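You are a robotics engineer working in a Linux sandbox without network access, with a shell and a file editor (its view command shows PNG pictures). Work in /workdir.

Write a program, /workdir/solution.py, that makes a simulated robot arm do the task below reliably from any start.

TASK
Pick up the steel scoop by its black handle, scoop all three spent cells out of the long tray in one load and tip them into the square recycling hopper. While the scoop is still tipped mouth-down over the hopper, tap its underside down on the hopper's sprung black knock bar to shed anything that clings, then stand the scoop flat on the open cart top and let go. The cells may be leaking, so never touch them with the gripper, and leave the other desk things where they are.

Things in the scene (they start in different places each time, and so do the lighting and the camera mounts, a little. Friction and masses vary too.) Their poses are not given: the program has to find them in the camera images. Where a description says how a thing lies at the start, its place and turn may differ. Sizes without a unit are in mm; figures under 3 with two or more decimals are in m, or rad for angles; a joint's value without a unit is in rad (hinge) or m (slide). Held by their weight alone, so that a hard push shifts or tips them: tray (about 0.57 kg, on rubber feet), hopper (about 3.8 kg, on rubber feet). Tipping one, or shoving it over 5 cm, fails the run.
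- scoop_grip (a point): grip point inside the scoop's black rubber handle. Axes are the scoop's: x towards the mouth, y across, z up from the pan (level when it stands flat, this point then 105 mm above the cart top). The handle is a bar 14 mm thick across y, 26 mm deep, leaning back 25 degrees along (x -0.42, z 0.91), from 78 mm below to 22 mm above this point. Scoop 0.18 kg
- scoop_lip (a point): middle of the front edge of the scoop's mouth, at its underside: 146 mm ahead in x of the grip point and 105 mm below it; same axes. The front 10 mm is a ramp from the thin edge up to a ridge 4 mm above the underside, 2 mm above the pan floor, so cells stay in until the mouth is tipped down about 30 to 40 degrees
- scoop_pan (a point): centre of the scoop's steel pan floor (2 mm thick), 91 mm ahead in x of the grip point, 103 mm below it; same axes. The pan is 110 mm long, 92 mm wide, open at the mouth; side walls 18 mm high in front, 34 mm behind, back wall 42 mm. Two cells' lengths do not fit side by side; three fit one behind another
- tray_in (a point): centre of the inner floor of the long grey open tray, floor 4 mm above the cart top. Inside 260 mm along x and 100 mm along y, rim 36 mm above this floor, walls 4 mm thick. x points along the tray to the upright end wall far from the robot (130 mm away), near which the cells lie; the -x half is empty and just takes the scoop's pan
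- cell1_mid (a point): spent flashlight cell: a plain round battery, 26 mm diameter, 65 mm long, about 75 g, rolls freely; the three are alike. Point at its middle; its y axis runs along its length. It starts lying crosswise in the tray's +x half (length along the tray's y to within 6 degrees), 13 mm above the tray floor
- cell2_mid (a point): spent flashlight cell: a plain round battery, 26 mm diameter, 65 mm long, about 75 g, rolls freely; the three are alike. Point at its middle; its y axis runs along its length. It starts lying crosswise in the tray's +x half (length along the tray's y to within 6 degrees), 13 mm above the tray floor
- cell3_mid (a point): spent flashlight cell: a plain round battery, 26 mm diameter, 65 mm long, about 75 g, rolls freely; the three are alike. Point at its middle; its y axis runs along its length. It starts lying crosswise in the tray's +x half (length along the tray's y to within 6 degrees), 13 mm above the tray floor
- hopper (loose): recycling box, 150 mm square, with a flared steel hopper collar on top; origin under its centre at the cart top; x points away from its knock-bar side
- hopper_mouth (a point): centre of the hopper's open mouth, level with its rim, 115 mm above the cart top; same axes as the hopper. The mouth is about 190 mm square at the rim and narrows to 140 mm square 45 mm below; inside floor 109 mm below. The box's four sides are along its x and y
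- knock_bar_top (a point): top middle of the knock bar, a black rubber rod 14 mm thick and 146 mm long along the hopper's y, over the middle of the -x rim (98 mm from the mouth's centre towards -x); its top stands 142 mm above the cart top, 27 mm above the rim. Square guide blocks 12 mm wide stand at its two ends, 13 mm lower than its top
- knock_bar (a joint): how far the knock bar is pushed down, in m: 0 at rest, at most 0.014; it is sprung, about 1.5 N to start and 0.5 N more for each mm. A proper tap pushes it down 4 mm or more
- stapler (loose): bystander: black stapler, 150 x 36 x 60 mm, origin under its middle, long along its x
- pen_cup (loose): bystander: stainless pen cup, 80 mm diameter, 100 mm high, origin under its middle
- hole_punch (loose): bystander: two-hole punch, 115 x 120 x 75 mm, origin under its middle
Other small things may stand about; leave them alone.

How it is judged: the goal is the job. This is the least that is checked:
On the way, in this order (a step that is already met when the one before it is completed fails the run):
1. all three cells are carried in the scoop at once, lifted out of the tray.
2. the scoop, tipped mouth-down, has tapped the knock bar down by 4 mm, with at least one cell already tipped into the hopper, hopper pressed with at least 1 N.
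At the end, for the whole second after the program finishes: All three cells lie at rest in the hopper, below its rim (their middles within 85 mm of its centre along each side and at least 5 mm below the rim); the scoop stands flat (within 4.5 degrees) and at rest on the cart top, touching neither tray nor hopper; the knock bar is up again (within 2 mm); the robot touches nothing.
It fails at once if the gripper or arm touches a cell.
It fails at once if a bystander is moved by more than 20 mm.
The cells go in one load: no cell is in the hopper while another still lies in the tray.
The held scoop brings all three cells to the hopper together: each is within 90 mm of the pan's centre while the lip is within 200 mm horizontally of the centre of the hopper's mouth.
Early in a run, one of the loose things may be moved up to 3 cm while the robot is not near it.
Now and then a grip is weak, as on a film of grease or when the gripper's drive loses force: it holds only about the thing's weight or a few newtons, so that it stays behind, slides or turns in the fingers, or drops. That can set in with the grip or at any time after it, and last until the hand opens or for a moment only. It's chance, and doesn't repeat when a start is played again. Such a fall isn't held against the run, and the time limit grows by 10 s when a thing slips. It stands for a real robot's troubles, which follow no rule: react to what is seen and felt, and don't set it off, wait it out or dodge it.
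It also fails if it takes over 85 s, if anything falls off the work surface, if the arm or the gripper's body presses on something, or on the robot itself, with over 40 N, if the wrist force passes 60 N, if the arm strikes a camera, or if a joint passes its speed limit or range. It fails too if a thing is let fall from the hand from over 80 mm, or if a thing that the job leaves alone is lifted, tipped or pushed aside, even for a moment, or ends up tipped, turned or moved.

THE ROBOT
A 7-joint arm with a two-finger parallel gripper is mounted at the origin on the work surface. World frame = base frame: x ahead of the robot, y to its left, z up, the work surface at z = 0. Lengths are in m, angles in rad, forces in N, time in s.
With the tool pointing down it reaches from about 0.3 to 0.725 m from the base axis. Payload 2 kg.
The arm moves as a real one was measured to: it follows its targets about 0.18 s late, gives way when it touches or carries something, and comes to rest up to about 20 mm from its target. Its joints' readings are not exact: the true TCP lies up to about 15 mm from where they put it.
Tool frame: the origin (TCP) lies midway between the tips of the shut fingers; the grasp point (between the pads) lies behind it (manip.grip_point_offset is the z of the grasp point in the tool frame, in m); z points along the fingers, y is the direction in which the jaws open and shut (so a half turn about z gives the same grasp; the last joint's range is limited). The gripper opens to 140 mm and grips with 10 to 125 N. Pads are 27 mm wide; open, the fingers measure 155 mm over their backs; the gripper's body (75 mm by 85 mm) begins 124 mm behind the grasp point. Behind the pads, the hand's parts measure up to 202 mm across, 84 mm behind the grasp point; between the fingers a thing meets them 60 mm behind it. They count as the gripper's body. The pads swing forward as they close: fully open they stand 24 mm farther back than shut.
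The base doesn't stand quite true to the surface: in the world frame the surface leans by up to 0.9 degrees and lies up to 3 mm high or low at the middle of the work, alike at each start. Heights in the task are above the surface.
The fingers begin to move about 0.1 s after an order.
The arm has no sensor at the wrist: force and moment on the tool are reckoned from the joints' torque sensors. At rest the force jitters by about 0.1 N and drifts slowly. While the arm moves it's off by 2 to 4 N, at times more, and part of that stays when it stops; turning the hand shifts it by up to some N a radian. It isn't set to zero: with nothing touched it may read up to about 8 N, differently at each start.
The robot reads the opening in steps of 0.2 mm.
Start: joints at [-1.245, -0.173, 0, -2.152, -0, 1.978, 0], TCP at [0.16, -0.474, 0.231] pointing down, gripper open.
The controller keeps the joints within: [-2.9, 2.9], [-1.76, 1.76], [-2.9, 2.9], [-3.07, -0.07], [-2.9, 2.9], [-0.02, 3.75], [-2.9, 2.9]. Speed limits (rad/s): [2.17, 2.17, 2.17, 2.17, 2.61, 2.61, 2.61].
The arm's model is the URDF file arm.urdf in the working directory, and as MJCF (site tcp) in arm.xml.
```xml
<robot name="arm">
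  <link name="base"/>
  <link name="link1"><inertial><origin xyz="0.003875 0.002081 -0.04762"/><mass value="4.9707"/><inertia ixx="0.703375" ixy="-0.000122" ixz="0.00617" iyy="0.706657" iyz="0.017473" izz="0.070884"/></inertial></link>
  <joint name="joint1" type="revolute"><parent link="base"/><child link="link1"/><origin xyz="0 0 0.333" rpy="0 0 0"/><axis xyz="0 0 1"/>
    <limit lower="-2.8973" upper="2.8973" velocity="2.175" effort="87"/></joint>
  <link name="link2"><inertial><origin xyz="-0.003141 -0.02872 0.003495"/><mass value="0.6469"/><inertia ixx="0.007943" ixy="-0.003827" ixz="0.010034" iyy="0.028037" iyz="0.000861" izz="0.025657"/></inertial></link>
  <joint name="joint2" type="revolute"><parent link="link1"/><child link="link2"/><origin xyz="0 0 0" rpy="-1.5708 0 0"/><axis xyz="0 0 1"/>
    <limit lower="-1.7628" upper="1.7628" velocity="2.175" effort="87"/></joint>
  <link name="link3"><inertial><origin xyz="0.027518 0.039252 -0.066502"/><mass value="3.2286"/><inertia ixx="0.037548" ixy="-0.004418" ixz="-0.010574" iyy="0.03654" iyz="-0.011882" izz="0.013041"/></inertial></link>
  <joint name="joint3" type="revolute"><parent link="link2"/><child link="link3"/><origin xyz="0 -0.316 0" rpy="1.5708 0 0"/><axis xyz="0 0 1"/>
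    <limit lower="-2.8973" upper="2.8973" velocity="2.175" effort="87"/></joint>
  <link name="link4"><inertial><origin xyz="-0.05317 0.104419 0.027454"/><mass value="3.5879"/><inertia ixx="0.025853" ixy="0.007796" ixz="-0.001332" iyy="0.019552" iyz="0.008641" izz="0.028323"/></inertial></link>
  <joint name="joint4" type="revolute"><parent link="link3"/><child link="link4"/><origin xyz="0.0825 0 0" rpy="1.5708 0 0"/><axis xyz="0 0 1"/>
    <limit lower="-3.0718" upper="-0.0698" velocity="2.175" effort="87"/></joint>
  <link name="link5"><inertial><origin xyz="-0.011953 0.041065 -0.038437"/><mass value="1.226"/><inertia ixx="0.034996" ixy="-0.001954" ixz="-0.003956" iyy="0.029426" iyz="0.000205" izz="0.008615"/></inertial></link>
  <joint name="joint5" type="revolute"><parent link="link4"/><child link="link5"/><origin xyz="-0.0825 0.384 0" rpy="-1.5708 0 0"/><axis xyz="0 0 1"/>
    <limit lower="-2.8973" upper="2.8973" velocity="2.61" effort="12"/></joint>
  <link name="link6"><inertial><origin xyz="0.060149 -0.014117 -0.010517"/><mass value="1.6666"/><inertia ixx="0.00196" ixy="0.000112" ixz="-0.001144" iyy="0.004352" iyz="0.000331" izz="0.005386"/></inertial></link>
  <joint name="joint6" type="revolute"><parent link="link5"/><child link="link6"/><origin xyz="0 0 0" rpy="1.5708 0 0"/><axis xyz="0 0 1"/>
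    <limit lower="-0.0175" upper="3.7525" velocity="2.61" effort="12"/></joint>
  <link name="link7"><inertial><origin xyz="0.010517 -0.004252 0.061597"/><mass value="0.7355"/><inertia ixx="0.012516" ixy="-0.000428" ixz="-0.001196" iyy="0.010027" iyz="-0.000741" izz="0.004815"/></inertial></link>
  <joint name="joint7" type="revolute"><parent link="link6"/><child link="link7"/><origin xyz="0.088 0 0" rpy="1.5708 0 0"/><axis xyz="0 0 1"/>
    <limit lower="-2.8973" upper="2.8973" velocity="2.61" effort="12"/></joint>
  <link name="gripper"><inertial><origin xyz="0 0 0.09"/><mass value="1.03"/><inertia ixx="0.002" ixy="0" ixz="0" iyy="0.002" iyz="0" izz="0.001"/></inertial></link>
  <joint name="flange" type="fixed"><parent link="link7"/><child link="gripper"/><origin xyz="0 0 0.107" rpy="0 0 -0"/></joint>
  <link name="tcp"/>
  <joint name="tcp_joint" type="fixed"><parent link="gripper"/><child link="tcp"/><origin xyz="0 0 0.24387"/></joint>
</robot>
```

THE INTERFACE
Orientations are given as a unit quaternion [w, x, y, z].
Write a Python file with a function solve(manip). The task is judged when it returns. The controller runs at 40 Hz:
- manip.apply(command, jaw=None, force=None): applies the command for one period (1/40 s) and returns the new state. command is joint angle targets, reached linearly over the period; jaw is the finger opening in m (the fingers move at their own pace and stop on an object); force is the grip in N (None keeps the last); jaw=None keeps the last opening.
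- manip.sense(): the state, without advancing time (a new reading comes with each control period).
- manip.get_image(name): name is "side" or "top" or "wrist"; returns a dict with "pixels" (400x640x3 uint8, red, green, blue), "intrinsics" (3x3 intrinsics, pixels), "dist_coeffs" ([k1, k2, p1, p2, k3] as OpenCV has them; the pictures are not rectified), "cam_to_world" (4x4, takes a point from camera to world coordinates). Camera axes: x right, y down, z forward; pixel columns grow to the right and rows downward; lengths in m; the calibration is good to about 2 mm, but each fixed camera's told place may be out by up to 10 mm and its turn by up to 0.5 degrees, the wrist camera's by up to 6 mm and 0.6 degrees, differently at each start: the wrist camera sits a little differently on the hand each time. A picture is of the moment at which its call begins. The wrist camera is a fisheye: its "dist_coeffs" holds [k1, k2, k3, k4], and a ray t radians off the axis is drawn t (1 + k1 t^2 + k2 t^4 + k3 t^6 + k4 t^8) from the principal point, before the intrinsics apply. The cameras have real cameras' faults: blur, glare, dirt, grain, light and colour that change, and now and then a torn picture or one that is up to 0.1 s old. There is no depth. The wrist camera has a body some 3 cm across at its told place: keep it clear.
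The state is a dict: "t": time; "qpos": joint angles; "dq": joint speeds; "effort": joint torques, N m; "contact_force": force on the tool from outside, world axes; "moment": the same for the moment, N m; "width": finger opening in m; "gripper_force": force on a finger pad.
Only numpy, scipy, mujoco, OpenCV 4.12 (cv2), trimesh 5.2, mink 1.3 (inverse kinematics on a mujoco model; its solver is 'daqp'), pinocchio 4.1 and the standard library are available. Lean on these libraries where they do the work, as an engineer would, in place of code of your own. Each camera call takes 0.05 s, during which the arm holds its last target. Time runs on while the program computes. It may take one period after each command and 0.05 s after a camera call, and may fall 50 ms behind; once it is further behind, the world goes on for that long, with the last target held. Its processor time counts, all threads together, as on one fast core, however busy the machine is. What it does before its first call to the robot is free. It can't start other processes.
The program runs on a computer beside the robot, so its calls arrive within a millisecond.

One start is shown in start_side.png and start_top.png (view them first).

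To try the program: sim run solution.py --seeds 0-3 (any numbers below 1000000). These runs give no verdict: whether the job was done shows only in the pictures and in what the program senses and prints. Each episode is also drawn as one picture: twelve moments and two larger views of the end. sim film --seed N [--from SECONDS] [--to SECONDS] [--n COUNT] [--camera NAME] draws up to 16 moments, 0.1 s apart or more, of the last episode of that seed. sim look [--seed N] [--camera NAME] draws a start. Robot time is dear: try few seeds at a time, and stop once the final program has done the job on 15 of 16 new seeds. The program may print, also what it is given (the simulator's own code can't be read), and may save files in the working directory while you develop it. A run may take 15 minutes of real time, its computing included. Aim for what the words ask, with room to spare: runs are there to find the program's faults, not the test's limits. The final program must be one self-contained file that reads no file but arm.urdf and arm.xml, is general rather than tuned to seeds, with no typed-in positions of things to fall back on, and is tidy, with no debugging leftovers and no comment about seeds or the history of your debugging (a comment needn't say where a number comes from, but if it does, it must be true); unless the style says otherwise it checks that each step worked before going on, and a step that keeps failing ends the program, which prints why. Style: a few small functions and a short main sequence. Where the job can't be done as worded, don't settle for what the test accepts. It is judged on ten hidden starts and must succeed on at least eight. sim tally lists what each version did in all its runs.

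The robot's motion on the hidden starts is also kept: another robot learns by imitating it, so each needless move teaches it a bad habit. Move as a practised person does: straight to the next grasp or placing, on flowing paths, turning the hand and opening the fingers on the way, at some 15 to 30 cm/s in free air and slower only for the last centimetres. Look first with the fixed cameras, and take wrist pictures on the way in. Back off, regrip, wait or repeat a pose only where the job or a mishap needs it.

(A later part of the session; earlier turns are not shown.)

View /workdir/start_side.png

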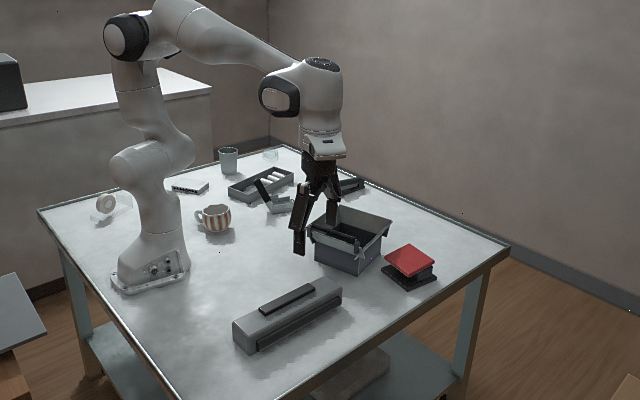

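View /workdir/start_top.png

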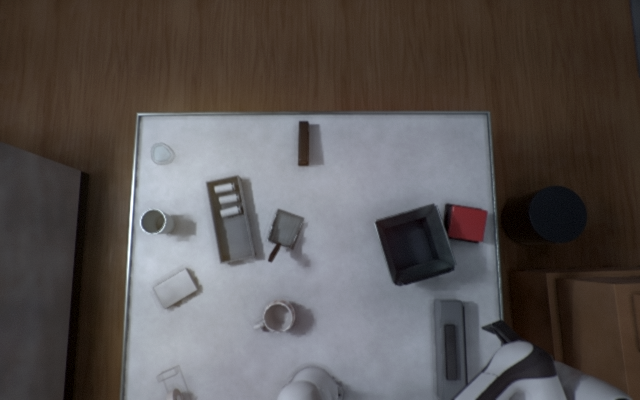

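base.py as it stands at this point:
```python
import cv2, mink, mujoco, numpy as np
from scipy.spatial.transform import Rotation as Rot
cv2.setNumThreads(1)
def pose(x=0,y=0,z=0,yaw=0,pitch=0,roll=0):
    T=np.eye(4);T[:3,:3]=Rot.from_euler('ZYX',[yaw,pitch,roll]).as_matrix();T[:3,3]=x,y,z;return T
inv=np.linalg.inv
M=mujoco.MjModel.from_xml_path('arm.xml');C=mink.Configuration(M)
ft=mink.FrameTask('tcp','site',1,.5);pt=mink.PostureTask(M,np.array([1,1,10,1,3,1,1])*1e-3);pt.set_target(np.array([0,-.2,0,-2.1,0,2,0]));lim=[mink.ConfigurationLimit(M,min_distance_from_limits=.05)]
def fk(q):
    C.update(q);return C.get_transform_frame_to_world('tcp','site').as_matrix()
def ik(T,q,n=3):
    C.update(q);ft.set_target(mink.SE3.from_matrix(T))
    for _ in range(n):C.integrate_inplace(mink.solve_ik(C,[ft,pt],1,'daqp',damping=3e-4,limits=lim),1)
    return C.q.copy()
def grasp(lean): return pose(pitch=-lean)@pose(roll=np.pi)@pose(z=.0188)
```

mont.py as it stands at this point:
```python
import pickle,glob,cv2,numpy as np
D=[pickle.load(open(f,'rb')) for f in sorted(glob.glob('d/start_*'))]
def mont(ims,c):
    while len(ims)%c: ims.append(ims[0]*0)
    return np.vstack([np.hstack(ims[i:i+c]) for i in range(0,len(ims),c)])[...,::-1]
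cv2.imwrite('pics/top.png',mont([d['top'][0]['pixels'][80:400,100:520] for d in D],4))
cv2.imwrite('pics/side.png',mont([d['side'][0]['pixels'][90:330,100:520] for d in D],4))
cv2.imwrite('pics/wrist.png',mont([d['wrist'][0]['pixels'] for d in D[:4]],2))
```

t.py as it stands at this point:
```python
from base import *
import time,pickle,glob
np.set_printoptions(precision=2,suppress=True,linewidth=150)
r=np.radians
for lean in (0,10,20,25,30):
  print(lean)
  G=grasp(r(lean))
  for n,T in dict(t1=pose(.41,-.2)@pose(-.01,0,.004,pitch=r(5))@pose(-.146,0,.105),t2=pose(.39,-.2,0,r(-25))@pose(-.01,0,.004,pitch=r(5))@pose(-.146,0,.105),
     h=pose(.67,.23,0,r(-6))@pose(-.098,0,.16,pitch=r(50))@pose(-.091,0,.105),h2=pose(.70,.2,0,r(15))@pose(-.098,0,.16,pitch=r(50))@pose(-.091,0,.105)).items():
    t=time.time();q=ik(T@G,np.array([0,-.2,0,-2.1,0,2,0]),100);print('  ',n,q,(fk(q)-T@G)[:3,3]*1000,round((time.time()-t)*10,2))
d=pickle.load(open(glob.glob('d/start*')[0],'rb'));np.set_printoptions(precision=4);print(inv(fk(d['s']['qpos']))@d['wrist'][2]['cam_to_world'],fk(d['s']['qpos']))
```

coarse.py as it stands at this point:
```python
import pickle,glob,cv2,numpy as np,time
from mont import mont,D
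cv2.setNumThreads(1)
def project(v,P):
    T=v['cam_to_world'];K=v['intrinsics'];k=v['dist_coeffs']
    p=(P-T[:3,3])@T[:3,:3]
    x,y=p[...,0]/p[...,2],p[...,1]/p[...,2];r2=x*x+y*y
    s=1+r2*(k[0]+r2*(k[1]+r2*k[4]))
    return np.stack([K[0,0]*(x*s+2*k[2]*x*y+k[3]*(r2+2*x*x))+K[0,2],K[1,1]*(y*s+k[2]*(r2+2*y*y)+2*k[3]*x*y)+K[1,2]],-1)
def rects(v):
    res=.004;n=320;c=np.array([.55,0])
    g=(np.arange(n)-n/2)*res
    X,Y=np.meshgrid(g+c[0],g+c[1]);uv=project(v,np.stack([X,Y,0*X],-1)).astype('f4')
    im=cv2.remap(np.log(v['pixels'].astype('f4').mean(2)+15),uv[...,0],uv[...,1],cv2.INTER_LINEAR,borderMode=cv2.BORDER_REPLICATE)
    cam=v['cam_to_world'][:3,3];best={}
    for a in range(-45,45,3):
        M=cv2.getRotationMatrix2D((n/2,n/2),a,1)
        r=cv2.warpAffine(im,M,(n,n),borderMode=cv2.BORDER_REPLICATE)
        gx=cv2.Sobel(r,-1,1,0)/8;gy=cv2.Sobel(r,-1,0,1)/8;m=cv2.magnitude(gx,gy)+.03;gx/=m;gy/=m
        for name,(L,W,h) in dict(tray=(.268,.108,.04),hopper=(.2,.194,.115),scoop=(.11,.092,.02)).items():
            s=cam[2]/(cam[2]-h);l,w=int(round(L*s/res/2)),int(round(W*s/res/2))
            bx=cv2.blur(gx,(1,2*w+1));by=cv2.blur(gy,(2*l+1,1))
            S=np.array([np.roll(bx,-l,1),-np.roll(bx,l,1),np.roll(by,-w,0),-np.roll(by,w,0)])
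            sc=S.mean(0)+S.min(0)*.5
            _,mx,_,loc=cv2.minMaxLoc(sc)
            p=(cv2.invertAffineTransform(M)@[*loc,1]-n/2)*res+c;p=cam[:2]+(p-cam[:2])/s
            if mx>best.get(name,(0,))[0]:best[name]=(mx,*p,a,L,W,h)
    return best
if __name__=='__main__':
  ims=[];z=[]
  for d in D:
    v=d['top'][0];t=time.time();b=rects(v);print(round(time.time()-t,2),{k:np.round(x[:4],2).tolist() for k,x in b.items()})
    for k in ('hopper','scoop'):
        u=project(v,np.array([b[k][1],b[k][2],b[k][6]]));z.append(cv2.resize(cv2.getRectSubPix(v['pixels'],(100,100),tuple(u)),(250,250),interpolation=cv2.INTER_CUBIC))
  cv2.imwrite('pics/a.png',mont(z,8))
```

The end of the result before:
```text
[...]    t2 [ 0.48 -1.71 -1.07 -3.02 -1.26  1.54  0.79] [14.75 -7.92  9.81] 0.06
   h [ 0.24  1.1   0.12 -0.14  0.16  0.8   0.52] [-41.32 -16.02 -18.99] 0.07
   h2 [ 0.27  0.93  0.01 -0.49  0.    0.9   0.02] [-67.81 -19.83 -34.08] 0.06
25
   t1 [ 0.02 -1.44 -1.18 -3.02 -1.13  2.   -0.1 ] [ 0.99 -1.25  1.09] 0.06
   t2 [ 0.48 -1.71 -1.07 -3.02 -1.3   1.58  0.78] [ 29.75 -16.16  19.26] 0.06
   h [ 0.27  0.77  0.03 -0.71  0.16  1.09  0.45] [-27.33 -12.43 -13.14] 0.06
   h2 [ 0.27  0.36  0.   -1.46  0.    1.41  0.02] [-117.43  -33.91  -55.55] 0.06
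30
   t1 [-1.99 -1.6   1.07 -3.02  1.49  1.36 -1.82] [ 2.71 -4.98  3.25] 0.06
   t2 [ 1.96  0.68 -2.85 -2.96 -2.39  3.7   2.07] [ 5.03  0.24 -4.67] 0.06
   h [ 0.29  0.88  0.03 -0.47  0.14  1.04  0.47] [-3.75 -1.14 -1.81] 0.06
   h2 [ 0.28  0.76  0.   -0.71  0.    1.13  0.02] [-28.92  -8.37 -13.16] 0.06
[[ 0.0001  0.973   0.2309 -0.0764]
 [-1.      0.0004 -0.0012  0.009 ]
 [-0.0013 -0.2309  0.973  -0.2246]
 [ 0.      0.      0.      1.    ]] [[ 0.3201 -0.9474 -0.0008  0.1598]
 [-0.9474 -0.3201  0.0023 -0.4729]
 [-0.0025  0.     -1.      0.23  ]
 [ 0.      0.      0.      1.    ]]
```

```bash
cd /workdir; cat >> base.py <<'E'
def project(v,P):
    T=v['cam_to_world'];K=v['intrinsics'];k=v['dist_coeffs']
    p=(P-T[:3,3])@T[:3,:3]
    x,y=p[...,0]/p[...,2],p[...,1]/p[...,2];r2=x*x+y*y
    if len(k)==4:
        r=np.sqrt(r2)+1e-9;t=np.arctan(r);s=t*(1+k[0]*t*t)/r
        return np.stack([K[0,0]*x*s+K[0,2],K[1,1]*y*s+K[1,2]],-1)
    s=1+r2*(k[0]+r2*(k[1]+r2*k[4]))
    return np.stack([K[0,0]*(x*s+2*k[2]*x*y+k[3]*(r2+2*x*x))+K[0,2],K[1,1]*(y*s+k[2]*(r2+2*y*y)+2*k[3]*x*y)+K[1,2]],-1)
def rect(x0,x1,w,z): return [(0,x0,-w,w,z,1),(0,x1,-w,w,z,-1),(1,-w,x0,x1,z,1),(1,w,x0,x1,z,-1)]
OUT=dict(tray=rect(-.134,.134,.054,.04),hopper=rect(-.103,.097,.097,.115),
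  scoop=rect(.036,.146,.046,.02)+[(1,-.008,-.018,.025,.1,1),(1,.008,-.018,.025,.1,-1)])
def survey(v):
    res=.003;n=384;c=np.array([.55,0])
    g=(np.arange(n)-n/2)*res
    X,Y=np.meshgrid(g+c[0],g+c[1]);uv=project(v,np.stack([X,Y,0*X],-1)).astype('f4')
    im=cv2.remap(np.log(v['pixels'].astype('f4').mean(2)+15),uv[...,0],uv[...,1],cv2.INTER_LINEAR,borderMode=cv2.BORDER_REPLICATE)
    cam=v['cam_to_world'][:3,3];best={};free=((np.hypot(X,Y)>.3)&(np.hypot(X,Y)<.8)&(X>.25)&(abs(Y)<.5))
    for name,E in OUT.items():
      for a in range(-45,46,3):
        R=pose(yaw=np.radians(a))[:2,:2];L={};S=[]
        def warp(im,z):
            s=cam[2]/(cam[2]-z);o=(cam[:2]+(c-R@[n/2*res]*1 if 0 else c-R@np.full(2,n/2*res)-cam[:2])*s-c)/res+n/2
            return cv2.warpAffine(im,np.c_[R*s,o],(n,n),flags=cv2.INTER_LINEAR|cv2.WARP_INVERSE_MAP,borderMode=cv2.BORDER_REPLICATE)
        for ax,at,lo,hi,z,sg in E:
            if z not in L:
                r=warp(im,z);gx=cv2.Sobel(r,-1,1,0)/8;gy=cv2.Sobel(r,-1,0,1)/8;m=cv2.magnitude(gx,gy)+.015;L[z]=gx/m,gy/m
            k=int((hi-lo)/res)|1;mid=round((lo+hi)/2/res);at=round(at/res)
            S.append(-sg*np.roll(cv2.blur(L[z][ax],(k,1) if ax else (1,k)),(-at,-mid) if ax else (-mid,-at),(0,1)))
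        S=np.array(S);sc=(S.mean(0)+.5*S.min(0))*warp(free.astype('f4'),0)
        _,mx,_,loc=cv2.minMaxLoc(sc)
        if mx>best.get(name,(0,))[0]:best[name]=(mx,*(c+R@(np.array(loc)-n/2)*res),np.radians(a))
      b=best[name]
      if name!='scoop':
        P=(np.stack([X,Y],-1)-b[1:3])@pose(yaw=b[3])[:2,:2];free&=~((abs(P[...,0])<E[1][1])&(abs(P[...,1])<E[3][1]+.02))
    return best
E
cat > t.py <<'E'
from base import *
from mont import *
import time
z=[]
for d in D:
    v=d['top'][0];t=time.time();b=survey(v);print(round(time.time()-t,2),{k:np.round(x[:4],2).tolist() for k,x in b.items()})
E
python3 t.py
cat > explore.py <<'E'
import pickle,time
def solve(manip):
    top=manip.get_image('top');b=survey(top);P={k:pose(x[1],x[2],0,x[3]) for k,x in b.items()}
    log=[];pics=[];st=dict(q=manip.sense()['qpos'].copy(),i=np.zeros(7));hist=[st['q']]*8
    def step(jaw=None,integ=False):
        s=manip.apply(st['q']+st['i'],jaw,80);hist.append(st['q']);log.append((st['q'],st['q']+st['i'],s))
        if integ: st['i']+=.06*(hist[-8]-s['qpos'])
    def snap(tag):
        pics.append((tag,manip.sense(),{n:manip.get_image(n) for n in('wrist','side','top')}))
    def go(T,dur,tag=None,jaw=None):
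        A=fk(st['q']);rv=Rot.from_matrix(T[:3,:3]@A[:3,:3].T).as_rotvec()
        for u in np.linspace(0,1,int(dur*40)):
            u=u**3*(10-15*u+6*u*u);X=np.eye(4);X[:3,3]=A[:3,3]*(1-u)+T[:3,3]*u;X[:3,:3]=Rot.from_rotvec(rv*u).as_matrix()@A[:3,:3]
            st['q']=ik(X,st['q']);step(jaw)
        if tag:
            for _ in range(20):step()
            for _ in range(40):step(integ=True)
            snap(tag)
    G=grasp(np.radians(25));S=P['scoop']@pose(.004,0,.096)
    snap('start')
    go(pose(z=.12)@S@G,3,'s1',.07);go(S@G@pose(z=-.06),1,'s2');go(S@G,1,'s3');go(S@G,.2,'s4',0)
    go(pose(z=.18)@S@G,1.2,'lift')
    H=pose(-.142,0,.096)@G
    go(P['tray']@pose(-.01,0,.16,pitch=.3)@H,2,'t1');go(P['tray']@pose(-.01,0,.065,pitch=.3)@H,1,'t2');go(P['tray']@pose(.05,0,.19,pitch=.1)@H,1)
    go(P['hopper']@pose(-.1,0,.19)@H,3,'h1');go(P['hopper']@pose(-.06,0,.16,pitch=.7)@H,2,'h2');go(P['hopper']@pose(-.1,0,.19)@H,2)
    go(pose(z=.18)@S@G,2);go(pose(z=.003)@S@G,1.5,'down')
    fn='d/ex_%d.pkl'%time.time_ns();print(fn,b);pickle.dump((P,log,pics),open(fn,'wb'))
E
cat base.py explore.py > ex.py; sim run ex.py --seeds 0-2
```

```text
0.33 {'tray': [0.98, 0.48, 0.24, 0.1], 'hopper': [1.23, 0.55, -0.34, -0.21], 'scoop': [0.92, 0.48, -0.03, -0.05]}
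0.33 {'tray': [1.26, 0.46, -0.34, -0.58], 'hopper': [1.35, 0.62, 0.25, -0.26], 'scoop': [0.92, 0.53, -0.01, -0.16]}
0.32 {'tray': [1.12, 0.46, 0.33, 0.37], 'hopper': [1.34, 0.6, -0.17, -0.05], 'scoop': [0.82, 0.44, 0.06, 0.16]}
0.29 {'tray': [1.2, 0.43, -0.28, -0.52], 'hopper': [0.97, 0.57, 0.34, 0.1], 'scoop': [0.86, 0.43, 0.09, 0.1]}
0.31 {'tray': [0.96, 0.5, 0.34, 0.05], 'hopper': [1.0, 0.64, -0.21, -0.26], 'scoop': [0.88, 0.42, 0.08, 0.21]}
0.3 {'tray': [1.19, 0.41, -0.2, 0.0], 'hopper': [1.27, 0.51, 0.32, -0.1], 'scoop': [1.12, 0.52, 0.07, 0.0]}
0.31 {'tray': [1.13, 0.55, 0.25, -0.05], 'hopper': [1.0, 0.5, -0.2, 0.21], 'scoop': [1.2, 0.49, 0.09, -0.37]}
0.34 {'tray': [1.21, 0.51, -0.27, -0.21], 'hopper': [1.21, 0.61, 0.14, -0.21], 'scoop': [1.08, 0.46, -0.04, -0.31]}
0.37 {'tray': [1.18, 0.42, -0.19, 0.1], 'hopper': [1.31, 0.48, 0.18, -0.05], 'scoop': [0.8, 0.44, 0.0, -0.21]}
0.37 {'tray': [1.18, 0.52, -0.22, -0.26], 'hopper': [1.2, 0.49, 0.3, 0.21], 'scoop': [1.01, 0.49, -0.03, 0.0]}
0.32 {'tray': [0.78, 0.59, 0.2, -0.05], 'hopper': [1.27, 0.62, -0.21, 0.21], 'scoop': [0.71, 0.46, -0.05, 0.05]}
0.35 {'tray': [1.19, 0.39, -0.32, -0.37], 'hopper': [0.88, 0.52, 0.31, -0.21], 'scoop': [0.78, 0.54, 0.06, -0.16]}
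0.39 {'tray': [0.95, 0.46, 0.33, 0.05], 'hopper': [1.07, 0.62, -0.27, -0.26], 'scoop': [0.69, 0.54, 0.06, -0.21]}
0.36 {'tray': [0.88, 0.49, 0.29, -0.05], 'hopper': [1.26, 0.67, -0.13, -0.31], 'scoop': [0.77, 0.56, 0.02, 0.37]}
0.34 {'tray': [0.91, 0.5, 0.15, 0.16], 'hopper': [1.32, 0.61, -0.31, 0.1], 'scoop': [0.94, 0.53, -0.05, 0.05]}
0.31 {'tray': [1.23, 0.5, -0.17, -0.05], 'hopper': [1.32, 0.68, 0.23, -0.1], 'scoop': [0.9, 0.51, -0.06, 0.31]}
seed 0: ran (39.22 s, 0.32 s of it while the program computed)
  peaks (forces smoothed over 0.04 s; joint_speed as a share of its limit): {'wrist_N': 3.62, 'joint_speed': 0.55}
  printed:
    d/ex_1799188553402460599.pkl {'tray': (1.2045166492462158, np.float64(0.43487306695894645), np.float64(-0.2834056973466849), np.float64(-0.5235987755982988)), 'hopper': (0.9698347449302673, np.float64(0.5685826186919553), np.float64(0.33980389386019305), np.float64(0.10471975511965978)), 'scoop': (0.8610744476318359, np.float64(0.4316161466571229), np.float64(0.09313572498076211), np.float64(0.10471975511965978))}
seed 1: ran (39.26 s, 0.36 s of it while the program computed)
  peaks (forces smoothed over 0.04 s; joint_speed as a share of its limit): {'wrist_N': 4.57, 'joint_speed': 0.55}
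  printed:
    d/ex_1799188549245099626.pkl {'tray': (1.1206722259521484, np.float64(0.45652067789905926), np.float64(0.3272348030689104), np.float64(0.3665191429188092)), 'hopper': (1.3364903926849365, np.float64(0.598286450700925), np.float64(-0.16775702274035248), np.float64(-0.05235987755982989)), 'scoop': (0.821031928062439, np.float64(0.44095557279818476), np.float64(0.05562654848386707), np.float64(0.15707963267948966))}
seed 2: ran (39.27 s, 0.37 s of it while the program computed)
  peaks (forces smoothed over 0.04 s; joint_speed as a share of its limit): {'wrist_N': 3.6, 'joint_speed': 0.54}
  printed:
    d/ex_1799188552136791984.pkl {'tray': (1.2616339921951294, np.float64(0.4626097289807293), np.float64(-0.34388216082137557), np.float64(-0.5759586531581288)), 'hopper': (1.3515045642852783, np.float64(0.6175517707717579), np.float64(0.25210664066144683), np.float64(-0.2617993877991494)), 'scoop': (0.9154066443443298, np.float64(0.5308136996839254), np.float64(-0.006073374694632084), np.float64(-0.15707963267948966))}
seed 0 drawn, picture: /workdir/pics/film_19_0.png
seed 1 drawn, picture: /workdir/pics/film_19_1.png
seed 2 drawn, picture: /workdir/pics/film_19_2.png
3 run
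```

```bash
cd /workdir; cat > t.py <<'E'
from base import *
from mont import *
np.set_printoptions(precision=1,suppress=True,linewidth=170)
E=[pickle.load(open(f,'rb')) for f in sorted(glob.glob('d/ex_*'))]
cv2.imwrite('pics/a.png',mont([p[2]['wrist']['pixels'] for p in E[2][2][1:10]],3))
for P,log,pics in E:
  for tag,s,_ in pics:
    l=[l for l in log if l[2]['t']<=s['t']]
    if l: q,c,_=l[-1];q0,c0,s0=l[-41];print(tag,(fk(s0['qpos'])-fk(q))[:3,3]*1e3,(fk(s['qpos'])-fk(q))[:3,3]*1e3,(c-s['qpos'])*1e3,s['contact_force'],s['moment']*100,s['width'],s['gripper_force'])
try:
  import matplotlib;matplotlib.use('Agg');import matplotlib.pyplot as p
  log=E[2][1];t=[l[2]['t'] for l in log];f,a=p.subplots(8,figsize=(18,14))
  for j in range(7):a[j].plot(t,[l[1][j]-l[2]['qpos'][j] for l in log]);a[j].plot(t,[l[2]['dq'][j]*.18 for l in log]);a[j].grid()
  a[7].plot(t,[l[2]['contact_force'] for l in log]);p.tight_layout();p.savefig('pics/b.png')
except Exception as e:print(e)
E
python3 t.py
```

View /workdir/pics/a.png

View /workdir/pics/film_19_0.png

```text
s1 [-8.2 -0.8 -5.8] [ 0.5  0.1 -0.3] [ 17.   17.9 -18.   21.  -26.8   7.   32. ] [-1.9  1.7 -0.5] [-23.   90.7   9.7] 0.070089 0.0
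s2 [5.5 1.2 2.7] [ 1.2  0.3 -3.3] [ 10.1 -44.5 -14.4 -22.3  10.9   7.  -12. ] [-1.5  1.5  1.4] [-24.   70.4   9.6] 0.070089 0.0
s3 [-6.6 -0.5  4.1] [ 1.1 -0.  -1.1] [ 16.9  15.5 -17.2  21.1  28.5  -6.  -40.7] [-2.   0.5  2.5] [-28.6  70.9   2.9] 0.070089 0.45926959723146865
s4 [ 1.   0.1 -1.6] [ 1.   0.1 -1.6] [ 13.   -9.7 -14.   12.8  27.7 -19.6 -38.3] [-0.9  0.7  1.6] [-22.9  71.8   3.3] 0.0 0.0
lift [ 2.1 14.3  0.9] [ 0.9 -0.1 -1.9] [-14.  -26.9  12.9  10.8 -21.8 -35.7  30.2] [ 0.2  3.6 -0.4] [-26.2  87.   31.7] 0.0 0.0
t1 [ 0.2 -8.7  4.3] [ 1.1 -0.8 -0.6] [ 17.8   9.6 -16.2  28.3  -0.7 -25.1  10. ] [-0.8 -0.1  0.9] [-19.5  12.8  -0.3] 0.0 0.0
t2 [0.1 1.5 1.7] [-0.6  1.4 -0.9] [  9.3 -44.1 -11.2 -29.2 -17.7  13.5  24.7] [ 0.9  0.1 -1.1] [-21.4  28.4  -0.7] 0.0 0.0
h1 [-9.   4.9 -5.4] [ 2.6 -2.  -0.5] [-20.   17.1  11.1  27.3  24.6 -17.1 -36.1] [-0.3  1.2 -0.3] [-6.1 94.   9.9] 0.0 0.0
h2 [  8.1   7.3 -10.5] [ 2.4 -1.  -0.1] [ 17.  -17.6 -15.8   2.7 -15.7 -20.8  18.6] [ 3.1  3.8 -3.4] [ 12.9 -48.5  35.4] 0.0 0.0
down [-0.9  2.5  1.3] [-0.4  0.5  0.3] [ 12.7   5.2 -13.5  -4.8  28.2  23.3 -43.5] [0.6 1.6 0.4] [-22.8  84.5  14.8] 0.0 0.0
s1 [-8.9  1.3 -5.6] [ 0.5 -0.  -0.3] [ 16.6  14.5 -18.2  20.6 -25.8   6.   30.7] [ 1.4  0.2 -0.8] [11.8 88.  10.1] 0.070089 0.0
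s2 [6.9 4.6 1. ] [ 1.9 -0.6 -3.1] [-18.8 -46.3  13.3 -27.1 -22.3   6.1  20.7] [ 0.3  0.9 -3.3] [29.1 73.2 -3.3] 0.070089 0.0
s3 [-9.9  0.7  4.5] [ 1.4  0.5 -1.1] [ -5.3   9.5  -3.5  19.4 -29.2  -1.9  30.9] [-0.8 -0.8 -3.5] [35.6 71.9 -2.4] 0.070089 0.0
s4 [ 1.9  0.4 -0.9] [ 1.9  0.4 -0.8] [  2.4  -8.4 -10.2   7.3 -26.  -12.3  28.3] [-0.6 -1.  -3.8] [38.7 77.5 -0.5] 0.012627 77.66913979317451
lift [  1.4 -10.3  -3.9] [ 1.4  0.2 -1.2] [ 15.  -27.8 -17.6  14.8  24.2 -32.3 -37.9] [ 0.   1.  -6.1] [ 41.5 106.2  -3.1] 0.012627 77.64094053487497
t1 [-1.3  7.9  4.9] [ 0.3 -0.5 -0.7] [-18.6  10.6  12.7  36.3  19.3 -25.6  -9.1] [-0.7  1.9 -4.4] [ 24.4  21.2 -15.2] 0.012627 77.7047041777314
t2 [ 0.4 -1.8  1.2] [-0.3 -0.6 -0.6] [-11.5 -42.2  10.8 -21.8  18.7  14.7  -2. ] [ 0.6  0.4 -7. ] [46.7 14.4  1.5] 0.012627 77.67765950069361
h1 [-10.    0.8  -3.7] [ 1.1  1.  -0.7] [ 21.3   4.  -14.7  30.4 -23.1 -30.7  23.5] [-3.4 -3.2 -5.3] [63.9 90.1 -8.8] 0.012627 77.7105027247444
h2 [ 1.7 -7.6 -4.3] [ 0.1 -0.   0.3] [-17.9  10.4  12.   39.3  20.3 -33.1 -20.2] [-0.6 -1.8 -5.4] [ 10.9 -83.5  -2. ] 0.012627 77.71137665370134
down [ 5.3 -7.5 -0.2] [ 2.7  1.2 -3.2] [ -1.  -46.1  -8.1 -26.6 -26.7   9.8  29.5] [-0.4  0.1 -2.6] [ 19.4 101.4  -2.3] 0.012627 77.82021930992642
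s1 [-7.9 -2.1 -5.9] [ 0.4  0.1 -0.3] [ 16.9  18.2 -18.2  21.  -26.5   6.3  31.2] [-5.6 -0.7 -6.5] [-63.3 218.6  26.3] 0.070089 0.0
s2 [5.  2.7 2.7] [ 0.7  2.4 -3.3] [-10.6 -44.6   6.5 -22.4 -22.2   7.3  28.7] [-0.7  0.6 -5.9] [-39.  139.2   9.4] 0.070089 0.0
s3 [-7.6  0.6  2.5] [ 1.1  0.6 -0.8] [-17.5  12.8  12.2  20.4 -27.2  -4.8  32.5] [-4.2 -2.  -3.3] [-61.5 174.5  10.7] 0.070089 0.0
s4 [ 1.8  1.1 -0.5] [ 1.9  1.1 -0.5] [ -6.7  -9.8  -1.6   8.8 -26.  -22.3  26.2] [-4.2 -1.3 -3.6] [-45.9 180.2  14.3] 0.012078 77.89214409755914
lift [  2.5 -12.4  -5.9] [ 0.8  0.3 -0.4] [ 12.5 -32.6 -16.4  14.7  22.5 -32.1 -36. ] [-3.4 -1.4 -8.9] [-83.  224.5   9.5] 0.012078 77.67169129981212
t1 [-1.7  7.6  5.3] [ 0.  -0.3 -0.8] [-18.5  12.1  12.   35.7  20.2 -21.2 -11. ] [-1.9  0.9 -5.4] [23.5 87.5  9.8] 0.012078 77.70888245519248
t2 [-0.1 -1.4  2.4] [ 0.2 -1.  -1.4] [-11.2 -47.8  10.5 -21.   19.8  13.   -6.6] [-1.6  3.  -5.4] [57.7 82.  20.5] 0.012078 77.67495551118873
h1 [-10.1  -6.2  -3. ] [ 1.8  3.4 -0.8] [ 20.6   4.6 -15.2  29.8 -25.4 -24.2  27. ] [-5.1 -2.8 -7.7] [-99.1 244.2   7.8] 0.012078 77.7479041742518
h2 [ 9.  -6.1 -6.1] [ 0.7  0.4 -0.2] [-18.    2.3  12.2  31.2  19.  -31.7 -20.7] [-1.7 -0.9 -4.6] [-32.1 -61.9  10.6] 0.012078 77.75108153539698
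down [ 4.1 -5.3  0.7] [ 0.3  0.2 -2.3] [-10.3 -29.6   5.  -13.5 -25.7  18.   31.4] [-1.9 -2.4 -5.7] [-74.6 178.   -8.9] 0.012078 77.84293037600037
No module named 'matplotlib'
```

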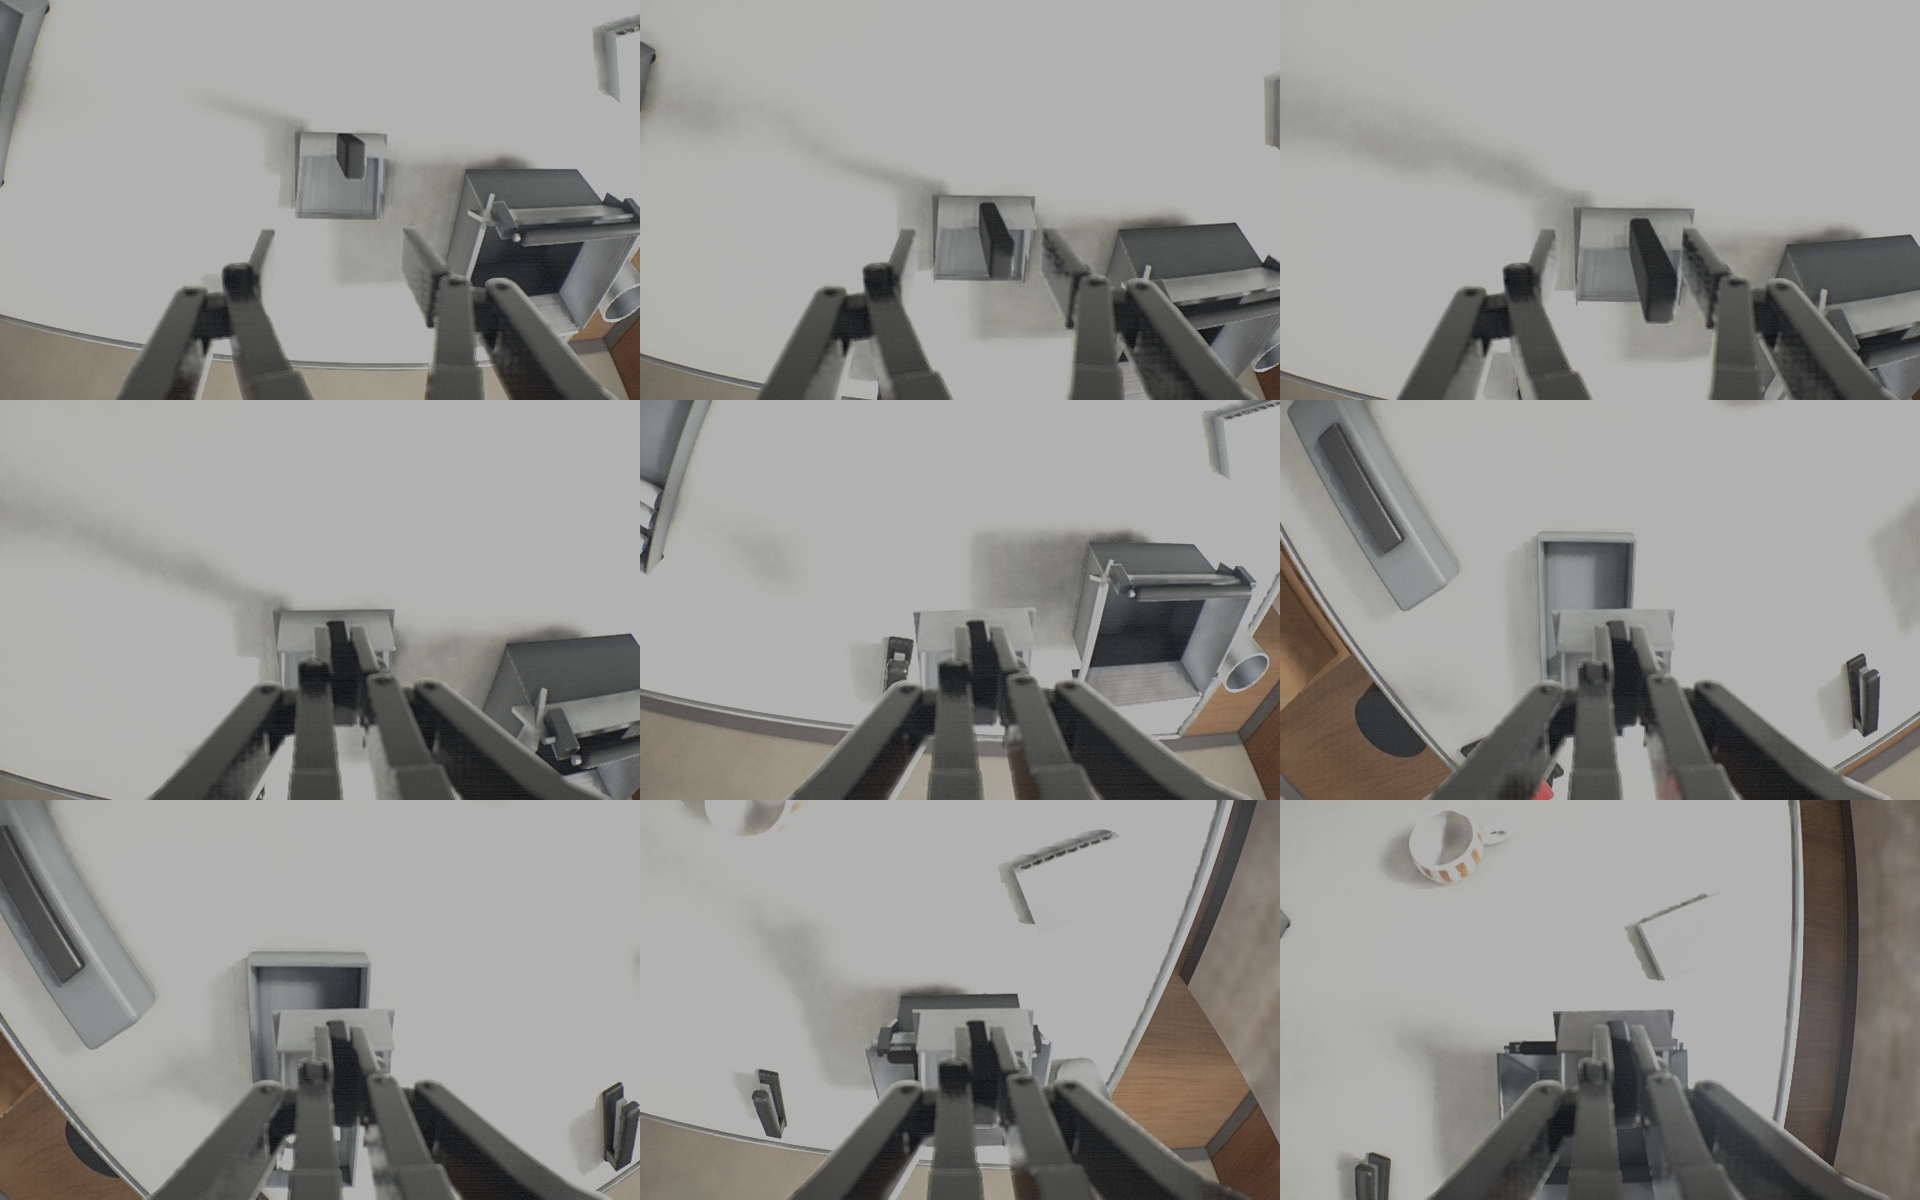

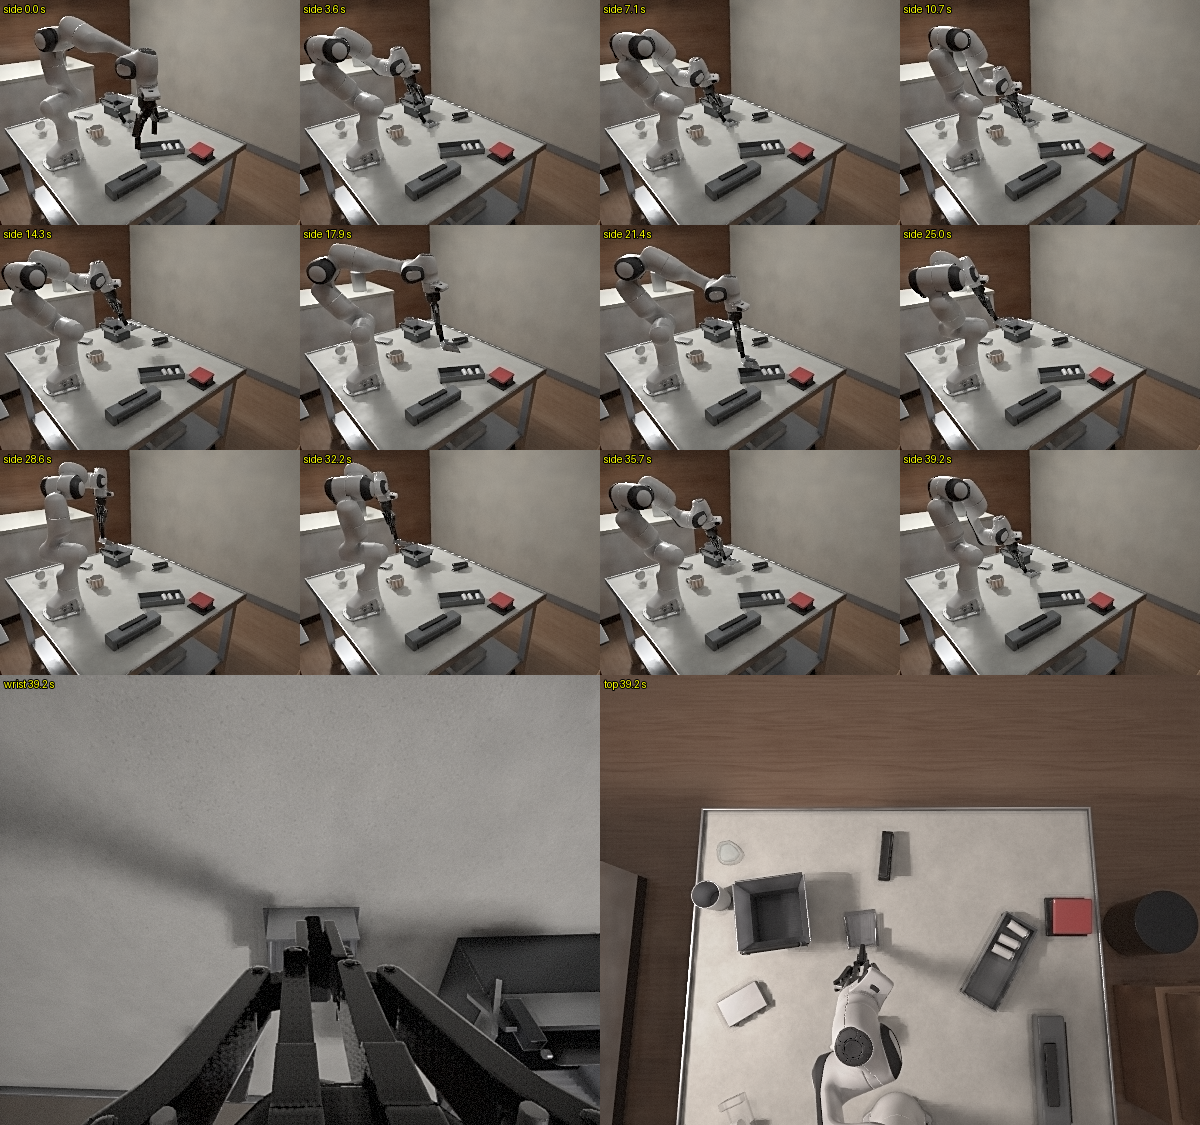

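```bash
cd /workdir; cat > plot.py <<'E'
import cv2,numpy as np
def plot(fn,t,rows,W=1800,H=170,names=None):
    out=[];t=np.array(t)
    for k,Y in enumerate(rows):
        Y=np.array(Y,float).reshape(len(t),-1);im=np.full((H,W,3),255,'u1');lo,hi=Y.min(),Y.max()+1e-9
        fy=lambda y:H-8-(y-lo)/(hi-lo)*(H-16);fx=lambda x:50+(x-t[0])/(t[-1]-t[0])*(W-55)
        for s in range(int(t[0])+1,int(t[-1])+1):cv2.line(im,(int(fx(s)),0),(int(fx(s)),H),(225,)*3);cv2.putText(im,str(s),(int(fx(s)),H-2),0,.35,(0,0,0))
        cv2.line(im,(0,int(fy(0))),(W,int(fy(0))),(160,)*3);im[-1]=0
        for y,c in zip(Y.T,[(0,0,255),(0,150,0),(255,0,0),(0,0,0),(200,0,200),(0,180,220),(200,200,0)]):cv2.polylines(im,[np.c_[fx(t),fy(y)].astype('i4')],False,c,1,16)
        cv2.putText(im,'%.3g'%hi+('  '+names[k] if names else ''),(0,12),0,.45,(0,0,0));cv2.putText(im,'%.3g'%lo,(0,H-8),0,.45,(0,0,0));out.append(im)
    cv2.imwrite(fn,np.vstack(out))
E
cat > ident.py <<'E'
from base import *
from plot import plot
import pickle,glob
from scipy.signal import savgol_filter as sg
np.set_printoptions(precision=2,suppress=True,linewidth=170)
E=[pickle.load(open(f,'rb')) for f in sorted(glob.glob('d/ex_*'))]
d=mujoco.MjData(M)
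def JM(q):
    d.qpos=q;mujoco.mj_forward(M,d);J=np.zeros((6,7));mujoco.mj_jacSite(M,d,J[:3],J[3:],0);Jf=np.zeros((6,7));mujoco.mj_jacBody(M,d,Jf[:3],Jf[3:],8)
    m=np.zeros((7,7))
    for i in range(7):mujoco.mj_mulM(M,d,m[i],np.eye(7)[i])
    return J,Jf,m,d.qfrc_bias.copy()
log=sum([e[1] for e in E],[])
t=np.array([l[2]['t'] for l in log]);c=np.array([l[1] for l in log]);q=np.array([l[2]['qpos'] for l in log]);dq=np.array([l[2]['dq'] for l in log]);ef=np.array([l[2]['effort'] for l in log])
J,Jf,m,g=map(np.array,zip(*[JM(x) for x in q]));dd=sg(dq,5,2,1,.025,axis=0);I=np.einsum('nij,nj->ni',m,dd)
n=len(E[0][1])
if __name__=='__main__':
  plot('pics/b.png',t[:n],[np.c_[c[:n,j]-q[:n,j],dq[:n,j]*.18,(ef-g)[:n,j]*.02] for j in range(7)]+[[l[2]['contact_force'] for l in log[:n]]])
  for name,JJ in(('tcp',J),('fl',Jf)):
   for dl in (0,.5,1,1.5,2,3):
    cc=np.array([np.interp(np.arange(len(c))-dl,np.arange(len(c)),c[:,j]) for j in range(7)]).T;e=cc-q
    A=[];b=[]
    for k in range(5,n-5):
        P=JJ[k,:3].T@JJ[k,:3];R=JJ[k,3:].T@JJ[k,3:]
        row=np.c_[np.diag(e[k]),-np.diag(dq[k]),P@e[k],R@e[k],-P@dq[k],-R@dq[k],-np.diag(np.sign(dq[k])),-np.eye(7),-I[k]]
        A+=list(row[abs(dq[k])>.02])
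    A=np.array(A);x=np.linalg.lstsq(np.delete(A,18,1),-A[:,18],rcond=None)[0];x=np.insert(x,18,1)
    w=np.zeros(33);w[18:25]=1;x=np.linalg.solve(A.T@A,w);x/=x[-1]
    print(name,dl,np.std(A@x)/x[18:25].mean(),'\n',x[:7],x[7:14],x[14:18],'\n',x[18:25],x[25:32])
E
python3 ident.py
```

View /workdir/pics/b.png

```text
tcp 0 0.2594634731437398 
 [ 40.98  30.95  70.53  12.98 198.47  22.27  64.29] [  6.97   6.01 -29.16   3.72  26.49   2.42   9.81] [114.67   9.79  11.23   2.27] 
 [0.89 1.18 2.59 0.59 5.23 0.97 2.47] [-0.06 -0.66 -0.11  0.43  0.19 -0.06 -0.31]
tcp 0.5 0.24307559760926867 
 [ 49.98  33.55  67.21  15.89 235.41  25.6   77.7 ] [  7.83   6.24 -29.23   4.32  29.29   2.64  11.19] [119.7   12.29   9.99   2.74] 
 [0.99 1.24 2.51 0.62 6.11 1.05 2.9 ] [-0.05 -0.7  -0.12  0.48  0.21 -0.06 -0.35]
tcp 1 0.22632513513696245 
 [ 62.76  36.65  64.2   19.94 285.7   29.91  96.82] [  9.01   6.5  -29.78   5.12  32.83   2.91  13.07] [124.21  15.84   8.2    3.38] 
 [1.15 1.32 2.46 0.67 7.31 1.17 3.52] [-0.05 -0.75 -0.12  0.53  0.23 -0.07 -0.41]
tcp 1.5 0.21146318873016048 
 [ 78.21  40.2   62.    25.1  347.9   34.96 120.83] [ 10.22   6.76 -30.92   6.07  36.4    3.13  15.12] [127.5   20.37   5.72   4.12] 
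 [1.34 1.43 2.47 0.73 8.8  1.32 4.3 ] [-0.05 -0.81 -0.13  0.6   0.26 -0.08 -0.49]
tcp 2 0.1976531811828487 
 [100.58  44.66  60.89  32.45 433.87  41.62 155.4 ] [ 11.86   7.09 -33.12   7.34  40.78   3.39  17.86] [129.3   26.84   2.29   5.12] 
 [ 1.63  1.58  2.55  0.83 10.88  1.53  5.44] [-0.04 -0.89 -0.14  0.68  0.31 -0.09 -0.6 ]
tcp 3 0.1795680956990101 
 [165.74  57.61  66.19  55.13 680.84  60.02 255.45] [ 15.4    7.97 -42.33  10.78  48.47   3.69  23.72] [127.21  45.85  -7.8    7.62] 
 [ 2.49  2.06  3.08  1.13 16.87  2.14  8.73] [-0.02 -1.12 -0.18  0.91  0.47 -0.12 -0.92]
fl 0 0.21465214128545526 
 [20.72 16.74 47.09 10.88 58.22 12.72 21.46] [ 3.79  4.03 -1.95  3.24  7.93  1.5   3.27] [214.88   9.66  29.42   1.96] 
 [0.49 0.87 1.11 0.58 1.51 0.41 0.91] [-0.08 -0.69 -0.14  0.55  0.04  0.04 -0.11]
fl 0.5 0.19809806286477097 
 [25.27 17.74 45.01 12.83 65.48 14.39 24.37] [ 4.22  4.15 -1.61  3.61  8.34  1.61  3.49] [235.32  11.04  30.03   2.11] 
 [0.55 0.9  1.04 0.63 1.67 0.45 1.01] [-0.08 -0.74 -0.15  0.61  0.04  0.05 -0.11]
fl 1 0.18272321059156574 
 [31.84 18.95 43.88 15.48 76.38 16.53 28.84] [ 4.83  4.31 -1.5   4.1   9.01  1.73  3.87] [259.27  12.88  30.46   2.32] 
 [0.63 0.95 1.01 0.69 1.93 0.5  1.16] [-0.09 -0.81 -0.16  0.68  0.04  0.05 -0.13]
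fl 1.5 0.17108688785849438 
 [40.07 20.43 44.53 18.87 92.23 19.02 35.34] [ 5.49  4.5  -1.76  4.69  9.93  1.82  4.39] [284.1   15.17  30.05   2.57] 
 [0.75 1.01 1.03 0.77 2.3  0.57 1.39] [-0.09 -0.88 -0.17  0.76  0.04  0.06 -0.15]
fl 2 0.1619280795489889 
 [ 52.25  22.39  47.21  23.69 116.8   22.24  45.67] [ 6.43  4.77 -2.47  5.5  11.33  1.9   5.21] [312.62  18.39  28.97   2.92] 
 [0.92 1.1  1.11 0.88 2.9  0.66 1.74] [-0.09 -0.96 -0.19  0.86  0.05  0.07 -0.18]
fl 3 0.1537309048634535 
 [ 89.4   28.86  62.62  38.94 200.86  30.53  81.19] [ 8.65  5.67 -5.98  7.79 14.85  1.87  7.47] [372.52  28.18  22.55   3.91] 
 [1.46 1.38 1.54 1.2  4.94 0.94 2.96] [-0.09 -1.18 -0.25  1.11  0.09  0.08 -0.3 ]
```

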